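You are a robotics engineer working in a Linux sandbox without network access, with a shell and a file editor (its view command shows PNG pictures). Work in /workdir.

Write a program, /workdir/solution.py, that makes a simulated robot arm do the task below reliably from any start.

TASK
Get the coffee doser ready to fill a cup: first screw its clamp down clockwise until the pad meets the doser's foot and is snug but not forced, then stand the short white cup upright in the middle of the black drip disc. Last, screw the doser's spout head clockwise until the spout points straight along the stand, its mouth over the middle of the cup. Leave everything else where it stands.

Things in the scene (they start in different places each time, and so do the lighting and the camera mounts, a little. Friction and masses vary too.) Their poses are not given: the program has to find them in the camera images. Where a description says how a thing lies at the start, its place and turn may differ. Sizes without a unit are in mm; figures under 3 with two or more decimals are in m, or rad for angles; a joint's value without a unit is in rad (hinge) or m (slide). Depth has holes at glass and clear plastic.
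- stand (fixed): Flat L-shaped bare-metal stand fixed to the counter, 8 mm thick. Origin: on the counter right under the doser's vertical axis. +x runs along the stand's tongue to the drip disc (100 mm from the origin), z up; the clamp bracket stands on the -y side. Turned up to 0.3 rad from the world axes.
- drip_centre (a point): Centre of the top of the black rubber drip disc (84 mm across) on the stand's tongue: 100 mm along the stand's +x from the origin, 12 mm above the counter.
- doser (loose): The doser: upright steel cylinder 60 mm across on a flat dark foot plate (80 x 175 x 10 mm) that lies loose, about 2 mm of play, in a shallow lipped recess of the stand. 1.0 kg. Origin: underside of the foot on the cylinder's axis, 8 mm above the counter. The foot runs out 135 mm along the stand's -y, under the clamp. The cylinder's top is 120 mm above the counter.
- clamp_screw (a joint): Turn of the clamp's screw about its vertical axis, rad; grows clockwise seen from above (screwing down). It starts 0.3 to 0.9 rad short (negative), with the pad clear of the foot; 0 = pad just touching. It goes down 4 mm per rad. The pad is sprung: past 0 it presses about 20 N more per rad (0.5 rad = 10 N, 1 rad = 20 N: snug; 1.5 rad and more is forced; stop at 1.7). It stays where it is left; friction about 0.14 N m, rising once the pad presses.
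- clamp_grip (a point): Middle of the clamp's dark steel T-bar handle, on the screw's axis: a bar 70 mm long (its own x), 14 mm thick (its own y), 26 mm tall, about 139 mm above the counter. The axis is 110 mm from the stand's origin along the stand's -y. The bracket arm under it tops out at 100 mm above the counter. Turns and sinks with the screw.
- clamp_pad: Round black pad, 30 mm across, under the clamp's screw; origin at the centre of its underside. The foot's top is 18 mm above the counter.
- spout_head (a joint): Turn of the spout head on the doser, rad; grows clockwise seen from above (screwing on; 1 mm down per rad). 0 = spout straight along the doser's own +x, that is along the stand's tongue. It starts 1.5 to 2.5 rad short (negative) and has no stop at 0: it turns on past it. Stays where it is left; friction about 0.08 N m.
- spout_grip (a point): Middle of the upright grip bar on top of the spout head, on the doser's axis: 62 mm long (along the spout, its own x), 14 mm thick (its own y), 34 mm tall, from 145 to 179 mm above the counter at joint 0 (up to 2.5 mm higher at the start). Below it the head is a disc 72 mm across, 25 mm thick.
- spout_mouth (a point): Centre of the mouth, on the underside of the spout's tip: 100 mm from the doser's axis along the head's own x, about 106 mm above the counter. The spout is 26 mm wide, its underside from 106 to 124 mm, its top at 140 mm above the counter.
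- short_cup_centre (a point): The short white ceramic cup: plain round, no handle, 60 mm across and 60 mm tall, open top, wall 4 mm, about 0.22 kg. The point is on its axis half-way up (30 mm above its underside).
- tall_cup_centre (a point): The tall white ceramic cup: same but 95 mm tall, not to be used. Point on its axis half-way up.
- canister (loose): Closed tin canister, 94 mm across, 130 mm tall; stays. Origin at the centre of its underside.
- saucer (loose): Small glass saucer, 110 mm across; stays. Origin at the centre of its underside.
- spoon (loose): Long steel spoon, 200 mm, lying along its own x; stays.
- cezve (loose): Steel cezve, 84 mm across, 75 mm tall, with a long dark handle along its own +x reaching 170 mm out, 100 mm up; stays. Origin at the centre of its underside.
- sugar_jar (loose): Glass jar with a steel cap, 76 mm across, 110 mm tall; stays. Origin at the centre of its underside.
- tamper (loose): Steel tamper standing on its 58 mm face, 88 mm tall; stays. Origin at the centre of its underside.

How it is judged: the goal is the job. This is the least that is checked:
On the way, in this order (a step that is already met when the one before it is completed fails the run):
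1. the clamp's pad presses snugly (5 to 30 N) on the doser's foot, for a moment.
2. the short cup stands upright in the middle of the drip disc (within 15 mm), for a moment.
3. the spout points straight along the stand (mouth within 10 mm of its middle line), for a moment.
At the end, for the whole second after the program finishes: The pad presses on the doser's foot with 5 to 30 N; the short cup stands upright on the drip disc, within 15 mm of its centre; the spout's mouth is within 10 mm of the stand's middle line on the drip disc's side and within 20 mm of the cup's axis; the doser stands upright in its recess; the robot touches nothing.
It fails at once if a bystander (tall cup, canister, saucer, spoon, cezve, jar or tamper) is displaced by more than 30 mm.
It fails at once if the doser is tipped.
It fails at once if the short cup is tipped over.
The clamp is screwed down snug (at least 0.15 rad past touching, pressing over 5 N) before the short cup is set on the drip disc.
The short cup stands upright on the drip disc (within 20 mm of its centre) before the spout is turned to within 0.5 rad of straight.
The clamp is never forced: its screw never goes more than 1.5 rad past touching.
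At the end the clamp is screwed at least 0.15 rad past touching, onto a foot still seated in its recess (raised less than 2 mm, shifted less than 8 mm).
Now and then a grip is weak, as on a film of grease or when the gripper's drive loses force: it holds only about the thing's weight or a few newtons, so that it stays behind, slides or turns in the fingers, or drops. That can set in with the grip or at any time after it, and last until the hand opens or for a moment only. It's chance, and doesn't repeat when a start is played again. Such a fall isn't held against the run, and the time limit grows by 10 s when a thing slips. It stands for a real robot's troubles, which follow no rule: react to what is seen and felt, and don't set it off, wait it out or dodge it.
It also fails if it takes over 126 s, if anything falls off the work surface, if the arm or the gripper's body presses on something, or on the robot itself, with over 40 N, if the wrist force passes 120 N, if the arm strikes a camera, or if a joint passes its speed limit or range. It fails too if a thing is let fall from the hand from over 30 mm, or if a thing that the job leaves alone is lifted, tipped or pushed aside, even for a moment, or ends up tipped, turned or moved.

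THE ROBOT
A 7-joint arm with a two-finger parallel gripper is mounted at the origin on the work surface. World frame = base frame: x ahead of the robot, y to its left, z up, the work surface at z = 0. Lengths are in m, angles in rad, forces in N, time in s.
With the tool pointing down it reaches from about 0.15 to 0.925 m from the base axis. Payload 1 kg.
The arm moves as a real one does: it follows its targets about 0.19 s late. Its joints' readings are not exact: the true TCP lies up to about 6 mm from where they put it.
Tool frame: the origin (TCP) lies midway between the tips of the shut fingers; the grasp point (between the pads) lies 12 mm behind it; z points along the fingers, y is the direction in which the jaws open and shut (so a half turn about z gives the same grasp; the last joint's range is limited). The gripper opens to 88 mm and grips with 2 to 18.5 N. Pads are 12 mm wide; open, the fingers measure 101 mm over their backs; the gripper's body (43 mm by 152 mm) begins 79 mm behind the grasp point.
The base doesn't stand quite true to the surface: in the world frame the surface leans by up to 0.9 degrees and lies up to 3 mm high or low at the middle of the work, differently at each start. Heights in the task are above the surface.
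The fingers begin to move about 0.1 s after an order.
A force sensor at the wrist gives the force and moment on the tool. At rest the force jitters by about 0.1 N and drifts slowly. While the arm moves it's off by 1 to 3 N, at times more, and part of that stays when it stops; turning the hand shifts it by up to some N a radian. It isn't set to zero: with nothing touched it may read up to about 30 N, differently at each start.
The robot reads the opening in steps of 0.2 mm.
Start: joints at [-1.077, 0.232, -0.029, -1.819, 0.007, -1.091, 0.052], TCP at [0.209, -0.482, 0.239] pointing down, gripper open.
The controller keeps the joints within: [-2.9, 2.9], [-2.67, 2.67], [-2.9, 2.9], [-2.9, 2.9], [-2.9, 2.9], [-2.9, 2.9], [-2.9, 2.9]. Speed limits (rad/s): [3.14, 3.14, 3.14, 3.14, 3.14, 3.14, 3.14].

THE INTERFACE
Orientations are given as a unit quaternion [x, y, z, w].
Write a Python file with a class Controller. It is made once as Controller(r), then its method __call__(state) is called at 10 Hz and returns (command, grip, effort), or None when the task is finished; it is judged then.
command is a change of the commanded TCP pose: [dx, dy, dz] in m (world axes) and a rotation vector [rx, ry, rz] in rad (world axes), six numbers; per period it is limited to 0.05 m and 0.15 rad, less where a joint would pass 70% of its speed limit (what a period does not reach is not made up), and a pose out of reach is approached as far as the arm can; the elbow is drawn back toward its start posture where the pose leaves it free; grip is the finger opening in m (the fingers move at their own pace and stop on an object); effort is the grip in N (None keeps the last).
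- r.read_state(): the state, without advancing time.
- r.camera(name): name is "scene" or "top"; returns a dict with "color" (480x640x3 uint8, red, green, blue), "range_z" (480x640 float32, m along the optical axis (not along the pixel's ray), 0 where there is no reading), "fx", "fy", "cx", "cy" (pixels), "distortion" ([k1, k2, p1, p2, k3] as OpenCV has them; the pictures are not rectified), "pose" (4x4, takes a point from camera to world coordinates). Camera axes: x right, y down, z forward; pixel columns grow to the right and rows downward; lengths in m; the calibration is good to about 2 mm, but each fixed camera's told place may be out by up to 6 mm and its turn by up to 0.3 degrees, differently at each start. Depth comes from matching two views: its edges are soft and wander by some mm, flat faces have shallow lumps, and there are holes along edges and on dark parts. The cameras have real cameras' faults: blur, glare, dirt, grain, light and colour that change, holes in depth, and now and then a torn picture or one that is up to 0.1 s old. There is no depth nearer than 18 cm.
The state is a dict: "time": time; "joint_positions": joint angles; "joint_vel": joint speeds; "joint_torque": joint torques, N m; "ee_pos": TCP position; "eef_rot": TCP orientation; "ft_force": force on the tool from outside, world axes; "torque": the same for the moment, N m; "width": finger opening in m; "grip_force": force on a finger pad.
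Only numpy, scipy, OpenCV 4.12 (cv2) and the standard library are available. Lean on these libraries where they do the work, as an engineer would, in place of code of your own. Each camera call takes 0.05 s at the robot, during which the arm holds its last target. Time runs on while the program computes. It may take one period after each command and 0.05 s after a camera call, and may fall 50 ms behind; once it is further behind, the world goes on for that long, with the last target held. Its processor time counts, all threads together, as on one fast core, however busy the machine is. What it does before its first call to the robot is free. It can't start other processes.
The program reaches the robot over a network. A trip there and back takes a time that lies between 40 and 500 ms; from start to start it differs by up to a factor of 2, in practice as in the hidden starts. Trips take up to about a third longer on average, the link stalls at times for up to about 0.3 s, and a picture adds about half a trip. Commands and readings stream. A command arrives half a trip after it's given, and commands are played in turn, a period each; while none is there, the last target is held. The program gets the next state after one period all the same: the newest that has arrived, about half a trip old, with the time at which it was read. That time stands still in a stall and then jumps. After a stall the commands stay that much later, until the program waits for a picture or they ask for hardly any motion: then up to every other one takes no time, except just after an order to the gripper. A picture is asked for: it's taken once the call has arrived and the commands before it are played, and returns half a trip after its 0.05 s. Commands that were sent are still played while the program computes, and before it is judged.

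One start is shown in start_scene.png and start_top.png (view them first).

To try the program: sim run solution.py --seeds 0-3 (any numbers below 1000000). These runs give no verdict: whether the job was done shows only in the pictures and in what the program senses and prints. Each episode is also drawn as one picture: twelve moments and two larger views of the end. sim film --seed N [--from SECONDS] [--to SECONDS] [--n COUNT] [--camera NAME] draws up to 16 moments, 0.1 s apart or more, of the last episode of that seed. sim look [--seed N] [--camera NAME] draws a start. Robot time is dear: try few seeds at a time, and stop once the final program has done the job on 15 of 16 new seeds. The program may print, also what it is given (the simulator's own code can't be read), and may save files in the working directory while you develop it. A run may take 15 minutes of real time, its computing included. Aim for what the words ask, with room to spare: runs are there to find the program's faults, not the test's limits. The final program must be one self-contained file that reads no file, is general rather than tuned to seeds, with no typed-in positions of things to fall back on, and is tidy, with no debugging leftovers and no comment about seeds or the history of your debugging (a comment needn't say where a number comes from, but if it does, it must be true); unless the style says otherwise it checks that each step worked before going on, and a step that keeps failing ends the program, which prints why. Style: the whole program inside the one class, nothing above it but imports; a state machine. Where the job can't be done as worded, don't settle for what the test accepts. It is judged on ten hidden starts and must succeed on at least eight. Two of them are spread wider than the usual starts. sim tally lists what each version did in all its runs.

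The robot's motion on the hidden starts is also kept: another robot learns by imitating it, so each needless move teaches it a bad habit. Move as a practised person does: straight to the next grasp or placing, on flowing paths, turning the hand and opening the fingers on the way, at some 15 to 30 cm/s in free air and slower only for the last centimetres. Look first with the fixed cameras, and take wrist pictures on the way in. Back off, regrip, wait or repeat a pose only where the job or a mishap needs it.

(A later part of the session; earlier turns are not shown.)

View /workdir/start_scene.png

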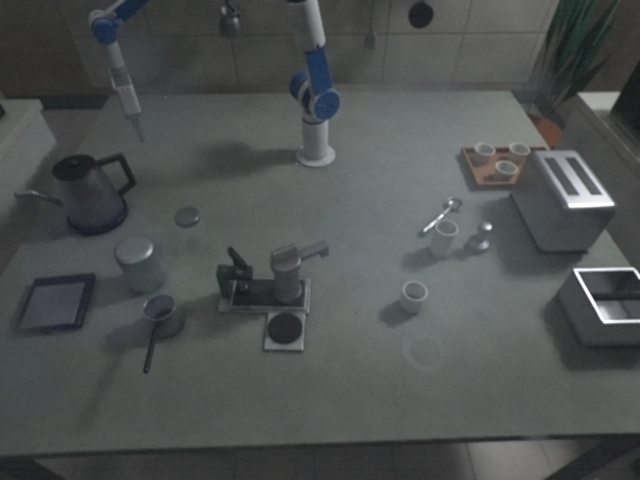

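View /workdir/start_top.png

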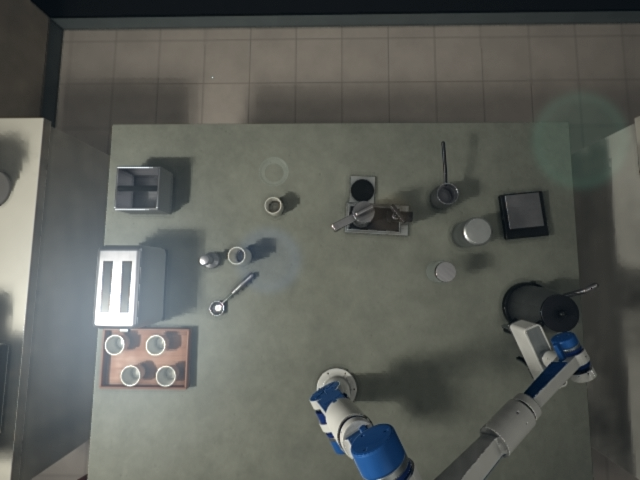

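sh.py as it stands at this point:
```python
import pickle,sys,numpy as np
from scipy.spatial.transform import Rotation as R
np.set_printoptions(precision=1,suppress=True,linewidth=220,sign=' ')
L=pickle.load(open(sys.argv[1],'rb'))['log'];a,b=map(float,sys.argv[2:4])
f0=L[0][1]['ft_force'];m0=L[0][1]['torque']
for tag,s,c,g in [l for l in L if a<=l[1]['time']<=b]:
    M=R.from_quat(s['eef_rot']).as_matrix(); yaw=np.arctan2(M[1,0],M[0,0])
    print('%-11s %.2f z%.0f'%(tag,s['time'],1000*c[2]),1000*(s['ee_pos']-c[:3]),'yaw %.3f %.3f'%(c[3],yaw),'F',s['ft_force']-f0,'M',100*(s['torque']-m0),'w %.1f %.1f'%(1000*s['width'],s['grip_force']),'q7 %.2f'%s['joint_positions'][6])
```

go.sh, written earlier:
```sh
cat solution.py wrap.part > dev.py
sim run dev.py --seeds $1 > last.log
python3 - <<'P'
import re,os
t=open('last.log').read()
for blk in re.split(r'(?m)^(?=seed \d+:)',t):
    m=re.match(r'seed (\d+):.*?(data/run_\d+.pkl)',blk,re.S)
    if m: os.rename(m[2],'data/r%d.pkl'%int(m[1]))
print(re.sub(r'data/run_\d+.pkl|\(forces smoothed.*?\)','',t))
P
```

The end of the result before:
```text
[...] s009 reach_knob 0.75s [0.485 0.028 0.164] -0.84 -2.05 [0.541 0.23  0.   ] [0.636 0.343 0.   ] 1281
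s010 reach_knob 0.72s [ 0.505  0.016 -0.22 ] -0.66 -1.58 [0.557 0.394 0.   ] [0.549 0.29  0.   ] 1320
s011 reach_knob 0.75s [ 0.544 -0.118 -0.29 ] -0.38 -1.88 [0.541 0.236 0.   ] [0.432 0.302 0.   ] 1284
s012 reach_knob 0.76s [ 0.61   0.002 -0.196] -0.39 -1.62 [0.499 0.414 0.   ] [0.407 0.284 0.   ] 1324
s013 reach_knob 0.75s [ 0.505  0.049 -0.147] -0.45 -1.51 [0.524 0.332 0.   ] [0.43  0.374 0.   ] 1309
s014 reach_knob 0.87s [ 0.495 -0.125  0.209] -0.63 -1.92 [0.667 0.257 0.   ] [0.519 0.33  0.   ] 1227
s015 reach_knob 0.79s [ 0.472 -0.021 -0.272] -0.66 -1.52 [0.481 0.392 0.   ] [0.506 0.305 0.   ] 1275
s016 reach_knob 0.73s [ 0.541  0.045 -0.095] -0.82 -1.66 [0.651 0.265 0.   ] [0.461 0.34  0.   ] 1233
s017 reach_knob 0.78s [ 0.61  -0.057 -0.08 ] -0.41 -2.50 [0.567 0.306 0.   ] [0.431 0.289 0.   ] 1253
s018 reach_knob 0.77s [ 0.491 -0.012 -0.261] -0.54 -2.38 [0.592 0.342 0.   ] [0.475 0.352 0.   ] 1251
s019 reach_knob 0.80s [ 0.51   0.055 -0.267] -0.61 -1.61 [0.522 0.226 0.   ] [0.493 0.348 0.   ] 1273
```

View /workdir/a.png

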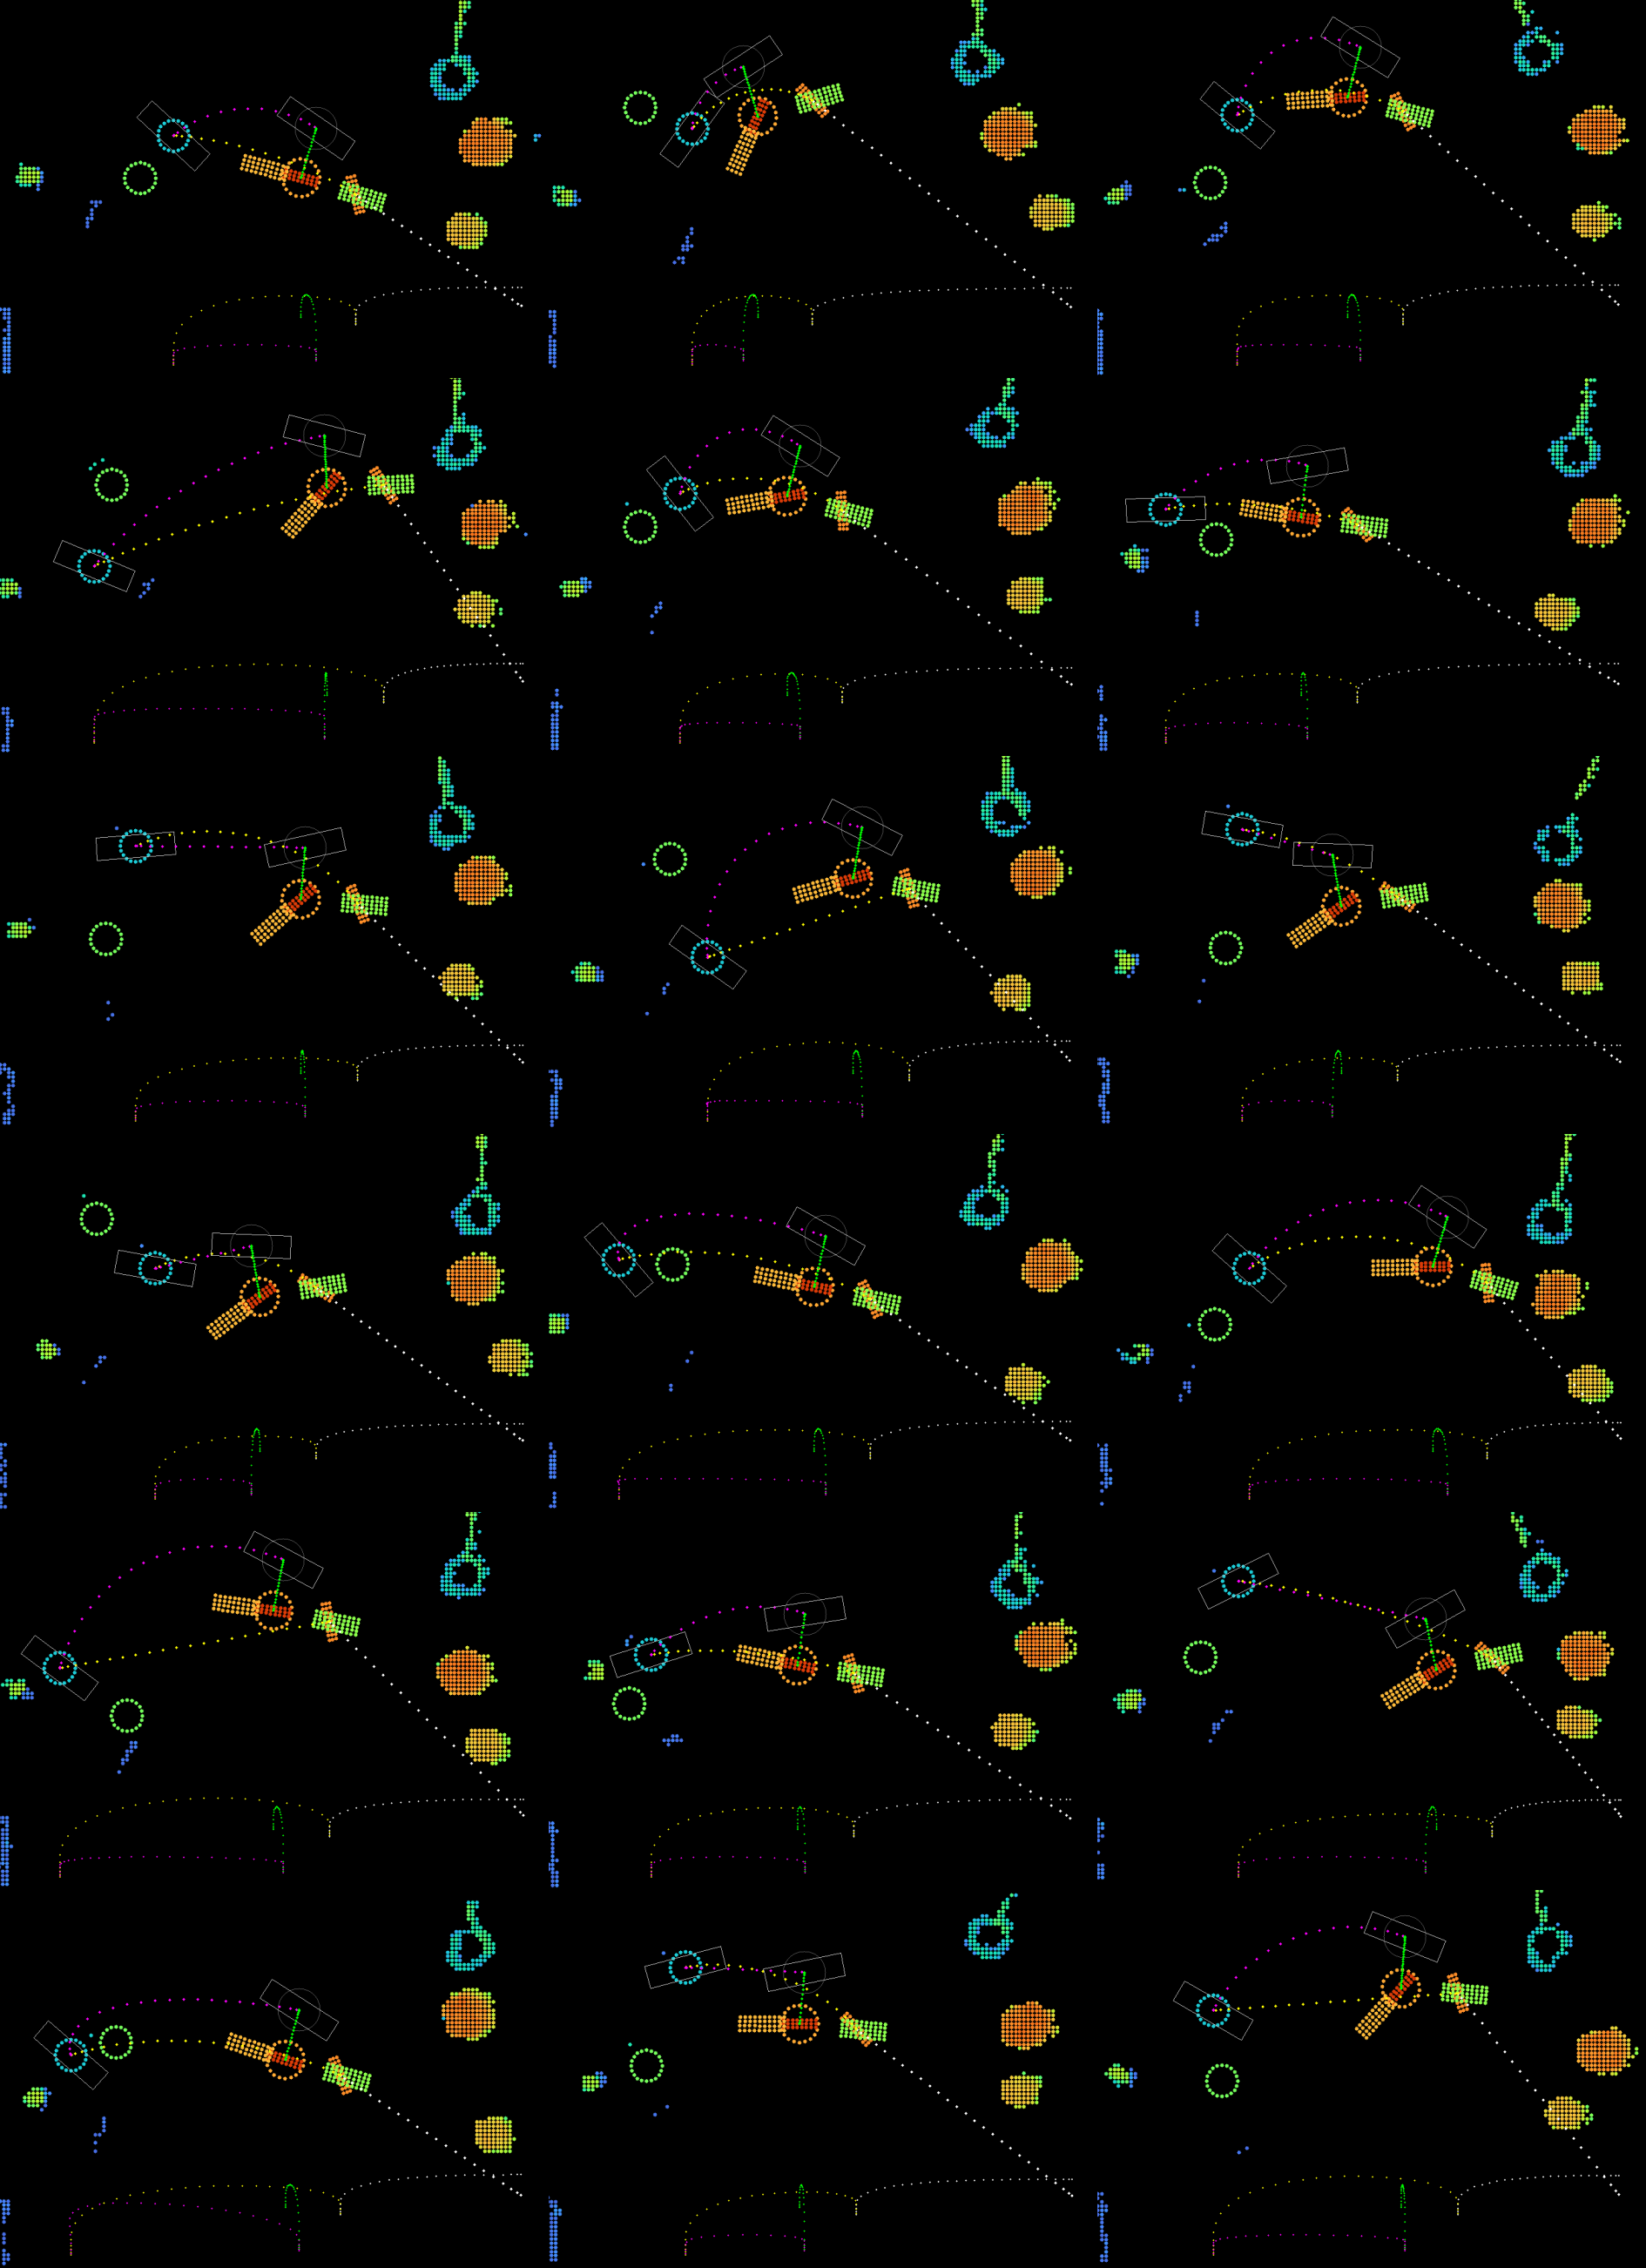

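```bash
cd /workdir; bash go.sh 4,5,15,19 || true; python3 an.py 4 5 15 19
cat > inj.part <<'E'

Base2=Controller
class Controller(Base2):
    weak=None;n=0;key=None
    def __call__(s,st):
        out=super().__call__(st)
        if out is None: return out
        key=(s.job,s.state)
        s.n=s.n+1 if key==s.key else 0; s.key=key
        if key in FAULTS and s.n>=FAULTS[key]: s.weak=True; del FAULTS[key]; print('inject',key,st['time'])
        if out[1]>0: s.weak=False
        if s.weak and s.job=='cup' and st['width']>.05 and s.state=='carry_cup' and DROP and s.n<DROP: return out[0],.066,2.
        return out[0],out[1],2. if s.weak else out[2]
E
sed 's/cat solution.py wrap.part > dev.py/(cat solution.py wrap.part inj.part; echo "$2") > dev.py/' go.sh > goi.sh
bash goi.sh 8-9 "DROP=0;FAULTS={('clamp','turn_knob'):6,('cup','carry_cup'):0,('spout','turn_knob'):9}"
```

```text
seed 4: ran (24.91 s, 0.53 s of it while the program computed)
  peaks : {'wrist_N': 10.03, 'joint_speed': 0.39}
  printed:
    Clamp snug: 0.79 rad past touching, torque up by 0.10 N m.
    Cup on the disc: 0.4 mm from its middle.
    Spout straight: -0.010 rad by the hand, 0.018 rad by the camera.
    reach_knob@0.0 grip_knob@4.3 turn_knob@5.2 check_clamp@7.4 reach_cup@7.7 grip_cup@10.3 carry_cup@11.1 check_cup@14.3 reach_knob@14.5 grip_knob@18.1 turn_knob@18.9 check_spout@21.9 done@23.0
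    offset [1.2 0.3 0. ] stand [ 0.572  0.069 -0.259] 
seed 5: ran (25.67 s, 0.7 s of it while the program computed)
  peaks : {'wrist_N': 11.79, 'joint_speed': 0.36}
  printed:
    Clamp snug: 0.79 rad past touching, torque up by 0.12 N m.
    Cup on the disc: 0.7 mm from its middle.
    Spout straight: -0.014 rad by the hand, 0.028 rad by the camera.
    reach_knob@0.0 grip_knob@5.1 turn_knob@6.1 check_clamp@8.9 reach_cup@9.2 grip_cup@12.1 carry_cup@13.0 check_cup@16.0 reach_knob@16.3 grip_knob@19.1 turn_knob@20.0 check_spout@22.5 done@23.6
    offset [-3.1  2.3  0. ] stand [ 0.531  0.136 -0.127] 
seed 15: ran (26.55 s, 0.57 s of it while the program computed)
  peaks : {'wrist_N': 30.17, 'joint_speed': 0.39}
  printed:
    Clamp snug: 0.79 rad past touching, torque up by 0.13 N m.
    Cup on the disc: 2.9 mm from its middle.
    Spout straight: -0.011 rad by the hand, -0.012 rad by the camera.
    reach_knob@0.0 grip_knob@4.2 turn_knob@5.2 check_clamp@8.0 reach_cup@8.3 grip_cup@11.5 carry_cup@12.5 check_cup@16.1 reach_knob@16.5 grip_knob@19.7 turn_knob@20.7 check_spout@23.3 done@24.4
    offset [-0.4 -0.6  0. ] stand [ 0.472 -0.021 -0.272] 
seed 19: ran (25.02 s, 0.63 s of it while the program computed)
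  peaks : {'wrist_N': 7.74, 'joint_speed': 0.39}
  printed:
    Clamp snug: 0.74 rad past touching, torque up by 0.08 N m.
    Cup on the disc: 2.6 mm from its middle.
    Spout straight: -0.010 rad by the hand, 0.018 rad by the camera.
    reach_knob@0.0 grip_knob@4.5 turn_knob@5.4 check_clamp@7.9 reach_cup@8.2 grip_cup@10.7 carry_cup@11.6 check_cup@15.0 reach_knob@15.3 grip_knob@18.6 turn_knob@19.4 check_spout@22.0 done@23.0
    offset [-2.8 -2.8  0. ] stand [ 0.51   0.055 -0.267] 
seed 4 drawn, picture: /workdir/pics/film_33_4.png
seed 5 drawn, picture: /workdir/pics/film_33_5.png
seed 15 drawn, picture: /workdir/pics/film_33_15.png
seed 19 drawn, picture: /workdir/pics/film_33_19.png
4 run

4 reach_k clr 35/22 zmax 233 | turn Mxy 0.77 Fz 4 Mz 0.37 w14.0-14.2 q7 1.0 | reach_c clr 34/32 zmax 239 | carry_c clr 30/30 zmax 84 | set Fz 8 | reach_k clr 34/15 zmax 221 | turn Mxy 0.39 Fz -0 Mz 0.11 w14.0-13.8 q7 1.5
5 reach_k clr 38/19 zmax 245 | turn Mxy 1.47 Fz 5 Mz 0.16 w14.0-14.0 q7 0.9 | reach_c clr 30/29 zmax 213 | carry_c clr 38/29 zmax 83 | set Fz 7 | reach_k clr 32/16 zmax 220 | turn Mxy 0.18 Fz 2 Mz 0.11 w13.8-13.8 q7 1.1
15 reach_k clr 44/22 zmax 247 | turn Mxy 0.87 Fz 2 Mz 0.21 w13.8-13.8 q7 0.8 | reach_c clr 28/28 zmax 239 | carry_c clr 24/24 zmax 170 | set Fz 26 | reach_k clr 32/21 zmax 219 | turn Mxy 0.56 Fz 1 Mz 0.10 w13.8-13.8 q7 1.2
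19 reach_k clr 38/22 zmax 245 | turn Mxy 1.05 Fz -3 Mz 0.20 w14.6-14.8 q7 0.9 | reach_c clr 32/29 zmax 214 | carry_c clr 32/25 zmax 84 | set Fz 5 | reach_k clr 33/16 zmax 220 | turn Mxy 0.27 Fz 1 Mz 0.20 w13.8-13.8 q7 1.2
seed 8: ran (33.33 s, 0.35 s of it while the program computed)
  peaks : {'wrist_N': 22.47, 'joint_speed': 0.4}
  printed:
    inject ('clamp', 'turn_knob') 6.3917
    8.0 s: the clamp's bar did not follow the fingers; trying again
    Clamp snug: 0.79 rad past touching, torque up by 0.17 N m.
    inject ('cup', 'carry_cup') 16.0167
    Cup on the disc: 0.2 mm from its middle.
    inject ('spout', 'turn_knob') 24.3667
    26.3 s: the spout's bar did not follow the fingers; trying again
    Spout straight: -0.012 rad by the hand, -0.032 rad by the camera.
    reach_knob@0.0 grip_knob@4.8 turn_knob@5.8 regrip_knob@8.0 grip_knob@9.3 turn_knob@10.3 check_clamp@12.3 reach_cup@12.6 grip_cup@15.1 carry_cup@16.0 check_cup@18.6 reach_knob@18.9 grip_knob@22.5 turn_knob@23.5 regrip_knob@26.3 grip_knob@27.4 turn_knob@28.4 check_spout@30.1 done@31.2
    offset [-6.7  3.1  0. ] stand [0.51  0.059 0.167] 
seed 9: ran (32.0 s, 0.37 s of it while the program computed)
  peaks : {'wrist_N': 14.08, 'joint_speed': 0.41}
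  printed:
    inject ('clamp', 'turn_knob') 5.975
    7.4 s: the clamp's bar did not follow the fingers; trying again
    Clamp snug: 0.79 rad past touching, torque up by 0.19 N m.
    inject ('cup', 'carry_cup') 15.1667
    Cup on the disc: 0.6 mm from its middle.
    inject ('spout', 'turn_knob') 23.3583
    24.9 s: the spout's bar did not follow the fingers; trying again
    Spout straight: -0.007 rad by the hand, -0.014 rad by the camera.
    reach_knob@0.0 grip_knob@4.5 turn_knob@5.4 regrip_knob@7.4 grip_knob@8.6 turn_knob@9.5 check_clamp@11.6 reach_cup@11.9 grip_cup@14.4 carry_cup@15.2 check_cup@17.8 reach_knob@18.1 grip_knob@21.6 turn_knob@22.5 regrip_knob@24.9 grip_knob@25.9 turn_knob@26.9 check_spout@28.9 done@30.0
    offset [-6.4 -2.1  0. ] stand [0.485 0.028 0.164] 
seed 8 drawn, picture: /workdir/pics/film_35_8.png
seed 9 drawn, picture: /workdir/pics/film_35_9.png
2 run
```

```bash
cd /workdir; python3 sh.py data/r15.pkl 11.9 17.2 | cut -c1-140;echo; python3 sh.py data/r19.pkl 5.1 6| cut -c1-140; echo;  python3 sh.py data/r8.pkl 6.5 10.5| cut -c1-140; echo; python3 sh.py data/r8.pkl 16.2 19| cut -c1-140;python3 an.py 8 9
```

```text
grip_cup    11.97 z32 [ 0.6 -0.  11.2] yaw -0.714 -0.714 F [-1.7  0.   0.9] M [ 2.3 -4.1  0.7] w 88.1 0.0 q7 1.54
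grip_cup    12.07 z32 [ 0.4  0.   5.6] yaw -0.714 -0.714 F [-1.3  0.3  0.3] M [ 2.4 -3.5  2. ] w 88.1 0.0 q7 1.54
grip_cup    12.18 z32 [ 0.2  0.   2.3] yaw -0.714 -0.714 F [-0.5 -0.5  0.5] M [ 2.9 -3.8  1.1] w 88.1 0.0 q7 1.54
grip_cup    12.28 z32 [-0.1 -0.1  1.2] yaw -0.714 -0.714 F [-0.9  0.3  0.3] M [ 3.4 -3.9  1.3] w 79.1 0.0 q7 1.53
grip_cup    12.38 z32 [-0.6 -0.5  0.6] yaw -0.714 -0.714 F [-2.1 -2.4  1.4] M [-26.6  20.9   1.8] w 63.2 0.7 q7 1.53
carry_cup   12.47 z36 [-0.4 -0.3 -3. ] yaw -0.714 -0.713 F [-0.4  0.2  1.4] M [-0.6 -3.9  1.6] w 60.2 18.5 q7 1.53
carry_cup   12.57 z46 [ -0.3  -0.2 -13.1] yaw -0.714 -0.714 F [-0.6  0.   1.9] M [-5.7  2.8  0.8] w 60.2 18.5 q7 1.52
carry_cup   12.68 z63 [ -0.3   0.  -30.1] yaw -0.714 -0.714 F [-1.3 -0.   2.6] M [-12.2  12.8   1.5] w 60.2 18.5 q7 1.52
carry_cup   12.78 z86 [ -2.9  -0.6 -53.6] yaw -0.713 -0.714 F [-1.6 -0.4  3.2] M [-18.6  19.7   1.4] w 60.2 18.5 q7 1.52
carry_cup   12.88 z111 [-12.   -1.9 -77.9] yaw -0.709 -0.714 F [-1.8 -0.7  3.6] M [-22.1  25.    1.6] w 60.2 18.5 q7 1.51
carry_cup   12.98 z131 [-25.8  -0.9 -98.3] yaw -0.702 -0.714 F [-1.7 -0.7  3.8] M [-23.9  25.9   0.7] w 60.2 18.5 q7 1.51
carry_cup   13.03 z146 [ -41.     4.6 -113.4] yaw -0.693 -0.714 F [-1.8 -0.7  3.9] M [-24.3  26.    1. ] w 60.2 18.5 q7 1.51
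carry_cup   13.12 z157 [ -55.9   15.7 -124.3] yaw -0.684 -0.714 F [-1.3 -0.4  1.2] M [-14.4  10.    0.8] w 60.2 18.5 q7 1.51
carry_cup   13.28 z165 [ -71.6   32.6 -129.6] yaw -0.673 -0.713 F [-0.5  0.2 -2.4] M [ 3.5 -1.8  1.3] w 60.2 18.5 q7 1.50
carry_cup   13.32 z170 [ -84.    56.3 -131.2] yaw -0.662 -0.713 F [-0.2 -0.4 -1.7] M [ 2.7 -1.7  0.6] w 60.2 18.5 q7 1.50
carry_cup   13.42 z172 [ -92.2   82.5 -119.6] yaw -0.652 -0.714 F [-1.2 -0.2 -1.6] M [ 24.7  10.1 -11.6] w 59.1 14.8 q7 1.50
carry_cup   13.51 z172 [ -96.8  110.1 -102.2] yaw -0.642 -0.712 F [-2.   0.9 -4.4] M [ 0.4 -0.3  1.8] w 58.9 18.4 q7 1.49
carry_cup   13.68 z171 [-88.3 139.2 -62.3] yaw -0.634 -0.705 F [-0.2 -0.2 -3.6] M [ 4.9 -0.3  1.9] w 58.9 18.4 q7 1.47
carry_cup   13.75 z170 [-82.7 165.5 -47. ] yaw -0.627 -0.701 F [-1.3  0.4 -3.1] M [ 5.6 -1.5  1.1] w 58.9 18.4 q7 1.45
carry_cup   13.81 z167 [-76.2 190.8 -34. ] yaw -0.620 -0.697 F [-0.6 -0.4 -0.3] M [ 6.  -1.6  1.7] w 58.9 18.4 q7 1.44
carry_cup   13.98 z164 [-51.9 202.3  -8.3] yaw -0.613 -0.680 F [-1.4  1.6 -2.7] M [ 6.4 -3.8  2.1] w 58.9 18.4 q7 1.37
carry_cup   14.08 z159 [-38.5 213.3   3.9] yaw -0.607 -0.668 F [-0.9  1.5 -0.7] M [ 7.4 -3.7  1.8] w 58.9 18.4 q7 1.33
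carry_cup   14.18 z154 [-25.6 218.1  14.2] yaw -0.601 -0.658 F [-0.5 -0.9 -2.6] M [ 1.7  0.3  1.6] w 58.9 18.4 q7 1.27
carry_cup   14.28 z149 [-13.5 220.1  23.6] yaw -0.596 -0.649 F [ 1.2  0.5 -1. ] M [ 5.3 -6.4  1.6] w 58.9 18.4 q7 1.22
carry_cup   14.33 z142 [ -7.9 233.5  31. ] yaw -0.591 -0.644 F [ 2.6 -0.3 -1.1] M [ 3.4 -2.9  2.2] w 58.9 18.4 q7 1.19
carry_cup   14.43 z134 [ -0.1 235.   39.1] yaw -0.586 -0.636 F [ 0.   0.9 -0.3] M [ 3.  -4.9  2.3] w 58.9 18.4 q7 1.15
carry_cup   14.58 z124 [   8.7  217.5   46.7] yaw -0.582 -0.624 F [-2.2 -0.5 -2.2] M [ 3.1 -4.3  2.2] w 58.9 18.4 q7 1.06
carry_cup   14.68 z112 [  14.   214.6   56.3] yaw -0.578 -0.617 F [ 0.4  0.4 -0.5] M [ 3.9 -4.2  2.1] w 58.9 18.4 q7 1.01
carry_cup   14.77 z96 [  18.   212.5   68.8] yaw -0.575 -0.611 F [-1.  -2.1 -1.9] M [ 4.1 -3.2  2.6] w 58.9 18.4 q7 0.96
carry_cup   14.84 z81 [  20.3  204.2   81.6] yaw -0.573 -0.607 F [ 0.2  0.1 -0.2] M [ 4. -4.  2.] w 58.9 18.4 q7 0.92
carry_cup   14.95 z66 [  20.5  178.9   91.4] yaw -0.572 -0.600 F [ 1.9 -0.5 -1.6] M [ 4.1 -3.7  1.9] w 58.9 18.4 q7 0.87
carry_cup   15.05 z54 [  19.3  152.    97.4] yaw -0.572 -0.595 F [ 0.4 -0.4 -1. ] M [ 4.1 -3.   2.1] w 58.9 18.4 q7 0.81
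carry_cup   15.17 z46 [  17.3  120.7   98. ] yaw -0.572 -0.589 F [-0.7  1.7 -1.4] M [ 4.2 -3.6  2.4] w 58.9 18.4 q7 0.75
carry_cup   15.28 z41 [ 14.9  92.1  96.2] yaw -0.572 -0.584 F [-1.5  0.8 -0.8] M [ 3.4 -3.5  2. ] w 58.9 18.4 q7 0.70
carry_cup   15.36 z38 [ 12.8  70.7  90.9] yaw -0.572 -0.580 F [-0.7 -0.1 -1.6] M [ 4.2 -3.5  2.4] w 58.9 18.4 q7 0.65
carry_cup   15.46 z38 [  9.8  46.3  79.5] yaw -0.572 -0.576 F [-0.7  0.5  0.5] M [ 2.4 -3.5  2.5] w 58.9 18.4 q7 0.60
carry_cup   15.58 z37 [  6.1  21.4  62. ] yaw -0.572 -0.574 F [-0.5 -0.4 -0.7] M [ 0.1 -1.7  1.3] w 58.9 18.4 q7 0.56
carry_cup   15.68 z37 [  4.    9.9  48.5] yaw -0.572 -0.573 F [-2.3 -0.3 -3.3] M [ 0.4 -2.2  2.1] w 58.9 18.4 q7 0.53
carry_cup   15.78 z37 [  2.5   3.6  34.3] yaw -0.572 -0.572 F [-1.8  1.1 -2.2] M [ 2.4 -4.   2.2] w 58.9 18.4 q7 0.52
carry_cup   15.87 z37 [  1.2   1.   23. ] yaw -0.572 -0.572 F [-1.1  1.7 -2.1] M [ 3.5 -2.7  3.2] w 58.9 18.4 q7 0.52
carry_cup   15.98 z36 [ 0.4 -0.4 12.6] yaw -0.572 -0.573 F [-1.6 -1.5 -0.7] M [ 4.3 -3.2  1.2] w 58.9 18.4 q7 0.51
carry_cup   16.07 z36 [ 0.2 -0.2  7.8] yaw -0.572 -0.572 F [-1.7 -0.  -1.4] M [ 4.4 -3.3  2.4] w 58.9 18.4 q7 0.51
check_cup   16.15 z36 [-0.   0.1  6.6] yaw -0.572 -0.572 F [-7.4  2.3 17.3] M [ 25.7 117.3  -1.9] w 58.9 18.5 q7 0.51
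check_cup   16.28 z36 [ 0.2 -0.   6.6] yaw -0.572 -0.572 F [-10.7   2.8  22.2] M [ 35.4 178.8  -2.7] w 58.9 18.5 q7 0.51
check_cup   16.36 z36 [ 0.2 -0.1  6.6] yaw -0.572 -0.572 F [-11.3   3.3  24.2] M [ 40.4 193.4  -2.8] w 58.9 18.5 q7 0.51
reach_knob  16.46 z39 [ 0.2 -0.   3.3] yaw -0.572 -0.572 F [-12.    3.3  26. ] M [ 46.  205.9  -2.8] w 58.9 18.6 q7 0.51
reach_knob  17.20 z49 [  0.1  -0.  -13. ] yaw -0.572 -0.572 F [-0.7  0.2  0.1] M [ 4.9 -3.1  2. ] w 88.1 0.0 q7 0.51

grip_knob   5.14 z137 [-0.3 -0.7  0.8] yaw 0.343 0.343 F [-0.8 -0.2 -0.2] M [-12.3  12.7   9. ] w 47.1 0.0 q7 -0.32
grip_knob   5.22 z137 [-0.8 -0.6  0.2] yaw 0.343 0.343 F [-1.1 -0.3  0.1] M [-12.5  12.2   8.7] w 34.2 0.0 q7 -0.33
grip_knob   5.27 z137 [-1.  -0.5  0. ] yaw 0.343 0.343 F [-0.9 -0.3  0.1] M [-12.6  13.1   8.8] w 25.1 0.0 q7 -0.33
turn_knob   5.42 z137 [-0.3 -1.2  0.1] yaw 0.324 0.342 F [-0.8 -3.1 -1.4] M [-56.6   8.1  21.5] w 14.6 18.2 q7 -0.33
turn_knob   5.52 z137 [-0.2 -0.7  0.3] yaw 0.278 0.342 F [-0.6 -3.6 -1.8] M [-66.2   7.4  21.6] w 14.6 18.2 q7 -0.34
turn_knob   5.62 z137 [-0.1 -0.4  0.6] yaw 0.198 0.342 F [-0.8 -4.2 -2.3] M [-79.2   8.5  21.6] w 14.6 18.2 q7 -0.34
turn_knob   5.69 z136 [-0.1 -0.3  1. ] yaw 0.099 0.342 F [-0.8 -4.8 -2.6] M [-87.1   9.1  21.2] w 14.6 18.2 q7 -0.34
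turn_knob   5.77 z136 [-0.  -0.1  1.4] yaw 0.001 0.342 F [-0.8 -5.4 -3. ] M [-96.4   8.8  20.8] w 14.6 18.2 q7 -0.34
turn_knob   5.94 z135 [-0.  -0.1  1.8] yaw -0.098 0.341 F [-1.  -5.6 -2.8] M [-102.2    8.9   21.9] w 14.6 18.2 q7 -0.35

turn_knob   6.52 z138 [-0.1  0.1  1.7] yaw 0.313 0.930 F [-2.9  5.9  9.5] M [  67.9  187.5    7.1] w 14.0 18.4 q7 -0.89
turn_knob   6.58 z137 [-0.1  0.   2.1] yaw 0.216 0.914 F [-1.2  5.7  6.8] M [  55.3  159.8    9.6] w 14.0 18.4 q7 -0.87
turn_knob   6.62 z137 [-0.   0.   2.4] yaw 0.119 0.898 F [ 0.3  6.2  5.2] M [  45.1  133.8   10. ] w 14.0 18.4 q7 -0.86
turn_knob   6.81 z136 [ 0.  -0.   2.4] yaw 0.022 0.768 F [ 4.6  2.3 -0.4] M [ 16.3  27.6  12.7] w 14.0 18.6 q7 -0.74
turn_knob   6.89 z136 [ 0.  -0.   2.5] yaw -0.075 0.694 F [ 5.5  1.6 -0. ] M [ 10.2  14.8  12.6] w 14.0 18.6 q7 -0.68
turn_knob   6.99 z136 [-0.1 -0.1  2.7] yaw -0.172 0.599 F [ 6.3  1.8  1.1] M [-9.6 14.2  2.2] w 15.3 2.3 q7 -0.59
turn_knob   7.11 z135 [-0.1 -0.1  3. ] yaw -0.269 0.487 F [ 5.7  1.6  1.4] M [-9.1 15.8  2.6] w 16.8 2.7 q7 -0.49
turn_knob   7.20 z135 [-0.  -0.   2.8] yaw -0.269 0.399 F [ 4.   1.3  1.9] M [-9.2 15.9  5.3] w 18.1 3.2 q7 -0.41
turn_knob   7.31 z135 [ 0.   0.   2.6] yaw -0.269 0.294 F [ 5.7  1.3  1.1] M [-7.6 17.5  7.8] w 20.0 4.0 q7 -0.31
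turn_knob   7.41 z135 [ 0.1  0.   2.3] yaw -0.269 0.197 F [ 2.8 -0.2  1. ] M [-8.8 14.5 10.3] w 21.1 4.8 q7 -0.22
turn_knob   7.51 z135 [ 0.1  0.   1.9] yaw -0.269 0.101 F [ 5.   0.6  3.6] M [-9.2 11.6 11.5] w 21.1 4.9 q7 -0.14
turn_knob   7.62 z135 [ 0.1 -0.   1.5] yaw -0.269 -0.005 F [ 4.2 -0.3  1.1] M [-9.9 10.2 11.2] w 21.1 4.9 q7 -0.04
turn_knob   7.70 z135 [ 0.1 -0.1  1.2] yaw -0.269 -0.086 F [ 3.7  0.1  1.5] M [-10.5   9.6  10.6] w 21.1 4.9 q7 0.04
turn_knob   7.79 z135 [ 0.1 -0.1  0.9] yaw -0.269 -0.171 F [ 4.4  0.6  2.5] M [-7.   8.7 10.7] w 21.1 4.7 q7 0.11
turn_knob   7.89 z135 [ 0.  -0.1  0.6] yaw -0.269 -0.228 F [ 3.6 -0.4  1.5] M [-7.9  8.7  9.8] w 21.1 4.4 q7 0.17
turn_knob   7.97 z135 [ 0.  -0.1  0.5] yaw -0.269 -0.250 F [ 3.6 -0.6  2.2] M [-11.3   6.8   9.3] w 21.1 4.2 q7 0.19
regrip_knob 8.04 z135 [ 0.  -0.1  0.5] yaw -0.269 -0.259 F [ 3.6 -0.7  1.8] M [-13.5   7.6   8.8] w 21.1 4.2 q7 0.20
regrip_knob 8.18 z135 [ 0.  -0.1  0.5] yaw -0.269 -0.267 F [ 2.9 -0.6  2. ] M [-3.1 10.1  8.9] w 21.1 4.1 q7 0.20
regrip_knob 8.31 z135 [ 0.1 -0.1  0.4] yaw -0.269 -0.269 F [ 2.3 -0.5  3.9] M [-5.1 30.   8. ] w 21.1 4.0 q7 0.21
regrip_knob 8.41 z135 [ 0.  -0.1  0.2] yaw -0.253 -0.269 F [ 1.3 -0.4  5.2] M [-0.8 47.   7. ] w 21.1 3.8 q7 0.21
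regrip_knob 8.51 z135 [ 0.1 -0.1 -0.1] yaw -0.205 -0.270 F [ 0.4 -0.   5.9] M [  5.2  57.2   4.8] w 21.1 3.2 q7 0.21
regrip_knob 8.61 z136 [ 0.1 -0.1 -0.5] yaw -0.124 -0.270 F [-0.   0.9  7.5] M [  8.4  65.9  11.3] w 20.4 15.1 q7 0.21
regrip_knob 8.69 z136 [ 0.1 -0.1 -0.9] yaw -0.026 -0.270 F [ 0.   0.1  6.7] M [  9.9  67.    4. ] w 20.2 14.1 q7 0.21
regrip_knob 8.79 z136 [ 0.2 -0.  -1.8] yaw 0.047 -0.270 F [ 3.2 -0.   0.1] M [-2.1  9.5 -3.8] w 30.5 0.0 q7 0.21
regrip_knob 8.90 z137 [-0.2 -0.  -2.3] yaw 0.099 -0.270 F [ 3.4  0.  -0.1] M [-2.4  9.5 -4.2] w 49.4 0.0 q7 0.21
regrip_knob 9.00 z137 [-0.2 -0.1 -2.5] yaw 0.136 -0.269 F [ 3.3 -0.4  0.2] M [-2.1  8.1 -4.6] w 55.2 0.0 q7 0.21
regrip_knob 9.11 z137 [-0.1 -0.2 -2.3] yaw 0.159 -0.259 F [ 3.5 -0.8  0.7] M [-2.6  9.3 -4. ] w 55.9 0.0 q7 0.20
regrip_knob 9.21 z137 [-0.  -0.1 -1.9] yaw 0.171 -0.227 F [ 3.1 -0.2 -0.8] M [-3.2  9.  -4.5] w 55.9 0.0 q7 0.18
grip_knob   9.28 z137 [ 0.  -0.1 -1.7] yaw 0.171 -0.192 F [ 3.2  0.8  0. ] M [-2.9  9.5 -4.4] w 55.9 0.0 q7 0.14
grip_knob   9.38 z137 [ 0.1 -0.1 -1.4] yaw 0.171 -0.120 F [ 4.5  0.4  1.6] M [-3.8  9.9 -4.8] w 55.9 0.0 q7 0.08
grip_knob   9.47 z137 [ 0.2 -0.1 -1.1] yaw 0.171 -0.047 F [ 3.6  0.2 -1.3] M [-4.2 10.3 -4.8] w 55.9 0.0 q7 0.01
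grip_knob   9.60 z137 [ 0.2 -0.1 -0.7] yaw 0.171 0.044 F [ 4.4  0.8  0.8] M [-4.8 11.4 -4.8] w 55.9 0.0 q7 -0.07
grip_knob   9.70 z137 [ 0.2 -0.1 -0.5] yaw 0.171 0.094 F [ 3.9 -0.2  0. ] M [-5.4 11.3 -4.6] w 55.9 0.0 q7 -0.12
grip_knob   9.80 z137 [ 0.2 -0.1 -0.3] yaw 0.171 0.130 F [ 4.9  0.1  0.5] M [-5.9 11.2 -4.7] w 55.9 0.0 q7 -0.15
grip_knob   9.81 z137 [ 0.2 -0.1 -0.3] yaw 0.171 0.132 F [ 5.  -0.   0.6] M [-5.3 12.5 -5.1] w 55.9 0.0 q7 -0.15
grip_knob   9.91 z137 [ 0.1 -0.1 -0.2] yaw 0.171 0.154 F [ 4.3  0.5  0.2] M [-6.5 11.9 -4.9] w 55.9 0.0 q7 -0.17
grip_knob   10.07 z137 [ 0.  -0.1 -0.1] yaw 0.171 0.168 F [ 4.3  0.5 -0.1] M [-6.8 11.1 -4.3] w 48.4 0.0 q7 -0.19
grip_knob   10.20 z137 [-0.  -0.  -0.1] yaw 0.171 0.171 F [ 4.7  0.3 -0.1] M [-6.4 11.7 -5.6] w 26.6 0.0 q7 -0.19
turn_knob   10.31 z137 [-0.  -0.1 -0. ] yaw 0.155 0.172 F [ 5.6  0.7 -1.5] M [-0.6 -6.4  7.1] w 14.0 18.5 q7 -0.19
turn_knob   10.40 z137 [-0.  -0.   0.2] yaw 0.110 0.172 F [ 7.1 -0.1 -3.4] M [-17.2 -32.1   6.9] w 14.0 18.5 q7 -0.19

carry_cup   16.32 z64 [  0.6   2.3 -36.1] yaw -0.173 -0.175 F [ 3.9  0.3  2.8] M [ 3.7  8.3 -3.8] w 59.5 18.0 q7 0.65
carry_cup   16.38 z71 [  3.5  12.5 -43.3] yaw -0.165 -0.175 F [ 3.7  0.1  3.1] M [ 3.3 10.1 -3.5] w 59.5 18.0 q7 0.65
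carry_cup   16.48 z77 [  8.7  30.8 -48.8] yaw -0.150 -0.175 F [ 3.5  0.2  3.5] M [ 3.7 13.9 -4.1] w 59.5 18.0 q7 0.64
carry_cup   16.56 z80 [ 15.8  55.8 -52.4] yaw -0.130 -0.175 F [ 3.4  0.2  4.1] M [ 5.  14.2 -5.9] w 59.8 2.0 q7 0.64
carry_cup   16.66 z82 [ 23.2  82.2 -53.8] yaw -0.108 -0.175 F [ 4.4  0.4  0.7] M [ 6.8 -5.3 -4.4] w 59.8 1.9 q7 0.64
carry_cup   16.78 z82 [ 28.3 107.4 -51.8] yaw -0.086 -0.175 F [ 3.7  0.4 -1.4] M [-4.2 10.1 -4.5] w 59.8 1.9 q7 0.64
carry_cup   16.90 z80 [ 36.2 133.5 -38.3] yaw -0.065 -0.175 F [ 3.7  0.2 -2. ] M [-2.6  9.5 -4.3] w 59.8 1.9 q7 0.64
carry_cup   17.02 z77 [ 43.3 154.3 -20.7] yaw -0.049 -0.172 F [ 4.  -0.4 -0. ] M [ 1.1  6.7 -4.4] w 59.8 1.9 q7 0.63
carry_cup   17.08 z72 [ 47.  165.6  -9. ] yaw -0.038 -0.167 F [ 3.6  1.1 -0.3] M [ 3.2  4.8 -4.1] w 59.8 1.9 q7 0.62
carry_cup   17.18 z66 [  45.7  160.3    4.8] yaw -0.033 -0.157 F [ 4.1  1.6 -0.7] M [ 3.5  6.1 -5.1] w 59.8 1.9 q7 0.60
carry_cup   17.29 z57 [  39.8  139.6   19.7] yaw -0.033 -0.142 F [ 4.4 -0.3 -1.8] M [-0.4  7.9 -4.6] w 59.8 1.9 q7 0.56
carry_cup   17.37 z49 [  35.2  122.    30.8] yaw -0.033 -0.129 F [ 4.1  1.7 -1.5] M [-2.5  9.  -3.8] w 59.8 1.9 q7 0.52
carry_cup   17.47 z43 [ 28.3  96.5  38.8] yaw -0.033 -0.110 F [ 4.5 -2.  -2.5] M [-3.9 10.3 -5.2] w 59.8 1.9 q7 0.47
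carry_cup   17.60 z40 [ 18.5  61.6  41.5] yaw -0.033 -0.083 F [ 2.2 -1.3 -1.5] M [-6.1 11.2 -4.2] w 59.8 1.9 q7 0.39
carry_cup   17.60 z40 [ 18.5  61.6  41.8] yaw -0.033 -0.083 F [ 2.2 -1.3 -1.5] M [-6.1 11.2 -4.2] w 59.8 1.9 q7 0.39
carry_cup   17.81 z40 [  5.8  17.5  36.7] yaw -0.033 -0.051 F [ 4.5  0.3 -3.5] M [-9.1 12.3 -5.2] w 59.8 1.9 q7 0.30
carry_cup   17.91 z39 [  2.7   6.4  32.3] yaw -0.033 -0.042 F [ 1.9 -0.5 -1.9] M [-9.7 13.6 -4.4] w 59.8 1.9 q7 0.27
carry_cup   18.01 z39 [  1.7   2.2  26.2] yaw -0.033 -0.037 F [ 3.3 -0.2 -1.6] M [-6.3 11.4 -5. ] w 59.8 1.9 q7 0.26
carry_cup   18.10 z39 [  0.9   1.4  18.4] yaw -0.033 -0.034 F [ 4.   0.4 -0.9] M [-3.6 11.2 -4.7] w 59.8 1.9 q7 0.25
carry_cup   18.20 z38 [  0.3   0.5  10.5] yaw -0.033 -0.034 F [ 3.8 -1.4 -1.9] M [-4.2 10.7 -4.6] w 59.8 1.9 q7 0.25
carry_cup   18.32 z38 [-0.  -0.6  5. ] yaw -0.033 -0.034 F [ 3.8 -0.7 -1.7] M [-5.  11.  -4.4] w 59.8 1.9 q7 0.25
carry_cup   18.35 z38 [-0.  -0.6  4.3] yaw -0.033 -0.034 F [ 3.5  0.  -1.5] M [-5.2 11.5 -4.9] w 59.8 1.9 q7 0.25
carry_cup   18.45 z38 [ 0.2 -0.6  3.4] yaw -0.033 -0.034 F [ 3.5 -0.3  1.5] M [-5.  20.7 -5.2] w 59.8 2.0 q7 0.25
check_cup   18.60 z38 [ 0.3 -0.8  3.2] yaw -0.033 -0.034 F [ 2.7 -0.4  3.8] M [-13.6  37.5  -9.2] w 59.8 2.0 q7 0.25
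check_cup   18.68 z38 [ 0.4 -0.8  3.1] yaw -0.033 -0.034 F [ 2.9 -0.6  3.8] M [-17.3  35.4  -9.4] w 59.8 2.0 q7 0.25
check_cup   18.82 z38 [ 0.6 -0.8  2.3] yaw -0.033 -0.034 F [ 4.1 -0.8  4. ] M [-23.4  14.6  -7.7] w 59.8 2.0 q7 0.25
reach_knob  18.90 z41 [ 0.6 -0.8 -1.5] yaw -0.033 -0.034 F [ 4.3 -0.9  4. ] M [-25.8   5.1  -7.6] w 59.8 2.0 q7 0.25
8 reach_k clr 37/16 zmax 236 | turn Mxy 3.07 Fz 17 Mz 0.16 w14.0-21.1 q7 0.9 | turn Mxy 0.81 Fz -2 Mz 0.34 w14.0-14.0 q7 0.5 | reach_c clr 31/31 zmax 195 | carry_c clr 34/22 zmax 82 | set Fz 4 | reach_k clr 34/21 zmax 220 | turn Mxy 0.62 Fz 2 Mz 0.11 w13.8-18.7 q7 2.0 | turn Mxy 0.33 Fz 1 Mz 0.11 w13.8-13.8 q7 0.6
9 reach_k clr 42/18 zmax 233 | turn Mxy 1.89 Fz 11 Mz 0.25 w14.0-21.1 q7 1.0 | turn Mxy 1.25 Fz -4 Mz 0.37 w13.8-14.0 q7 0.5 | reach_c clr 31/31 zmax 212 | carry_c clr 31/21 zmax 83 | set Fz 4 | reach_k clr 33/22 zmax 221 | turn Mxy 0.42 Fz 2 Mz 0.24 w13.8-18.9 q7 2.1 | turn Mxy 0.51 Fz -1 Mz 0.15 w13.8-13.8 q7 0.9
```

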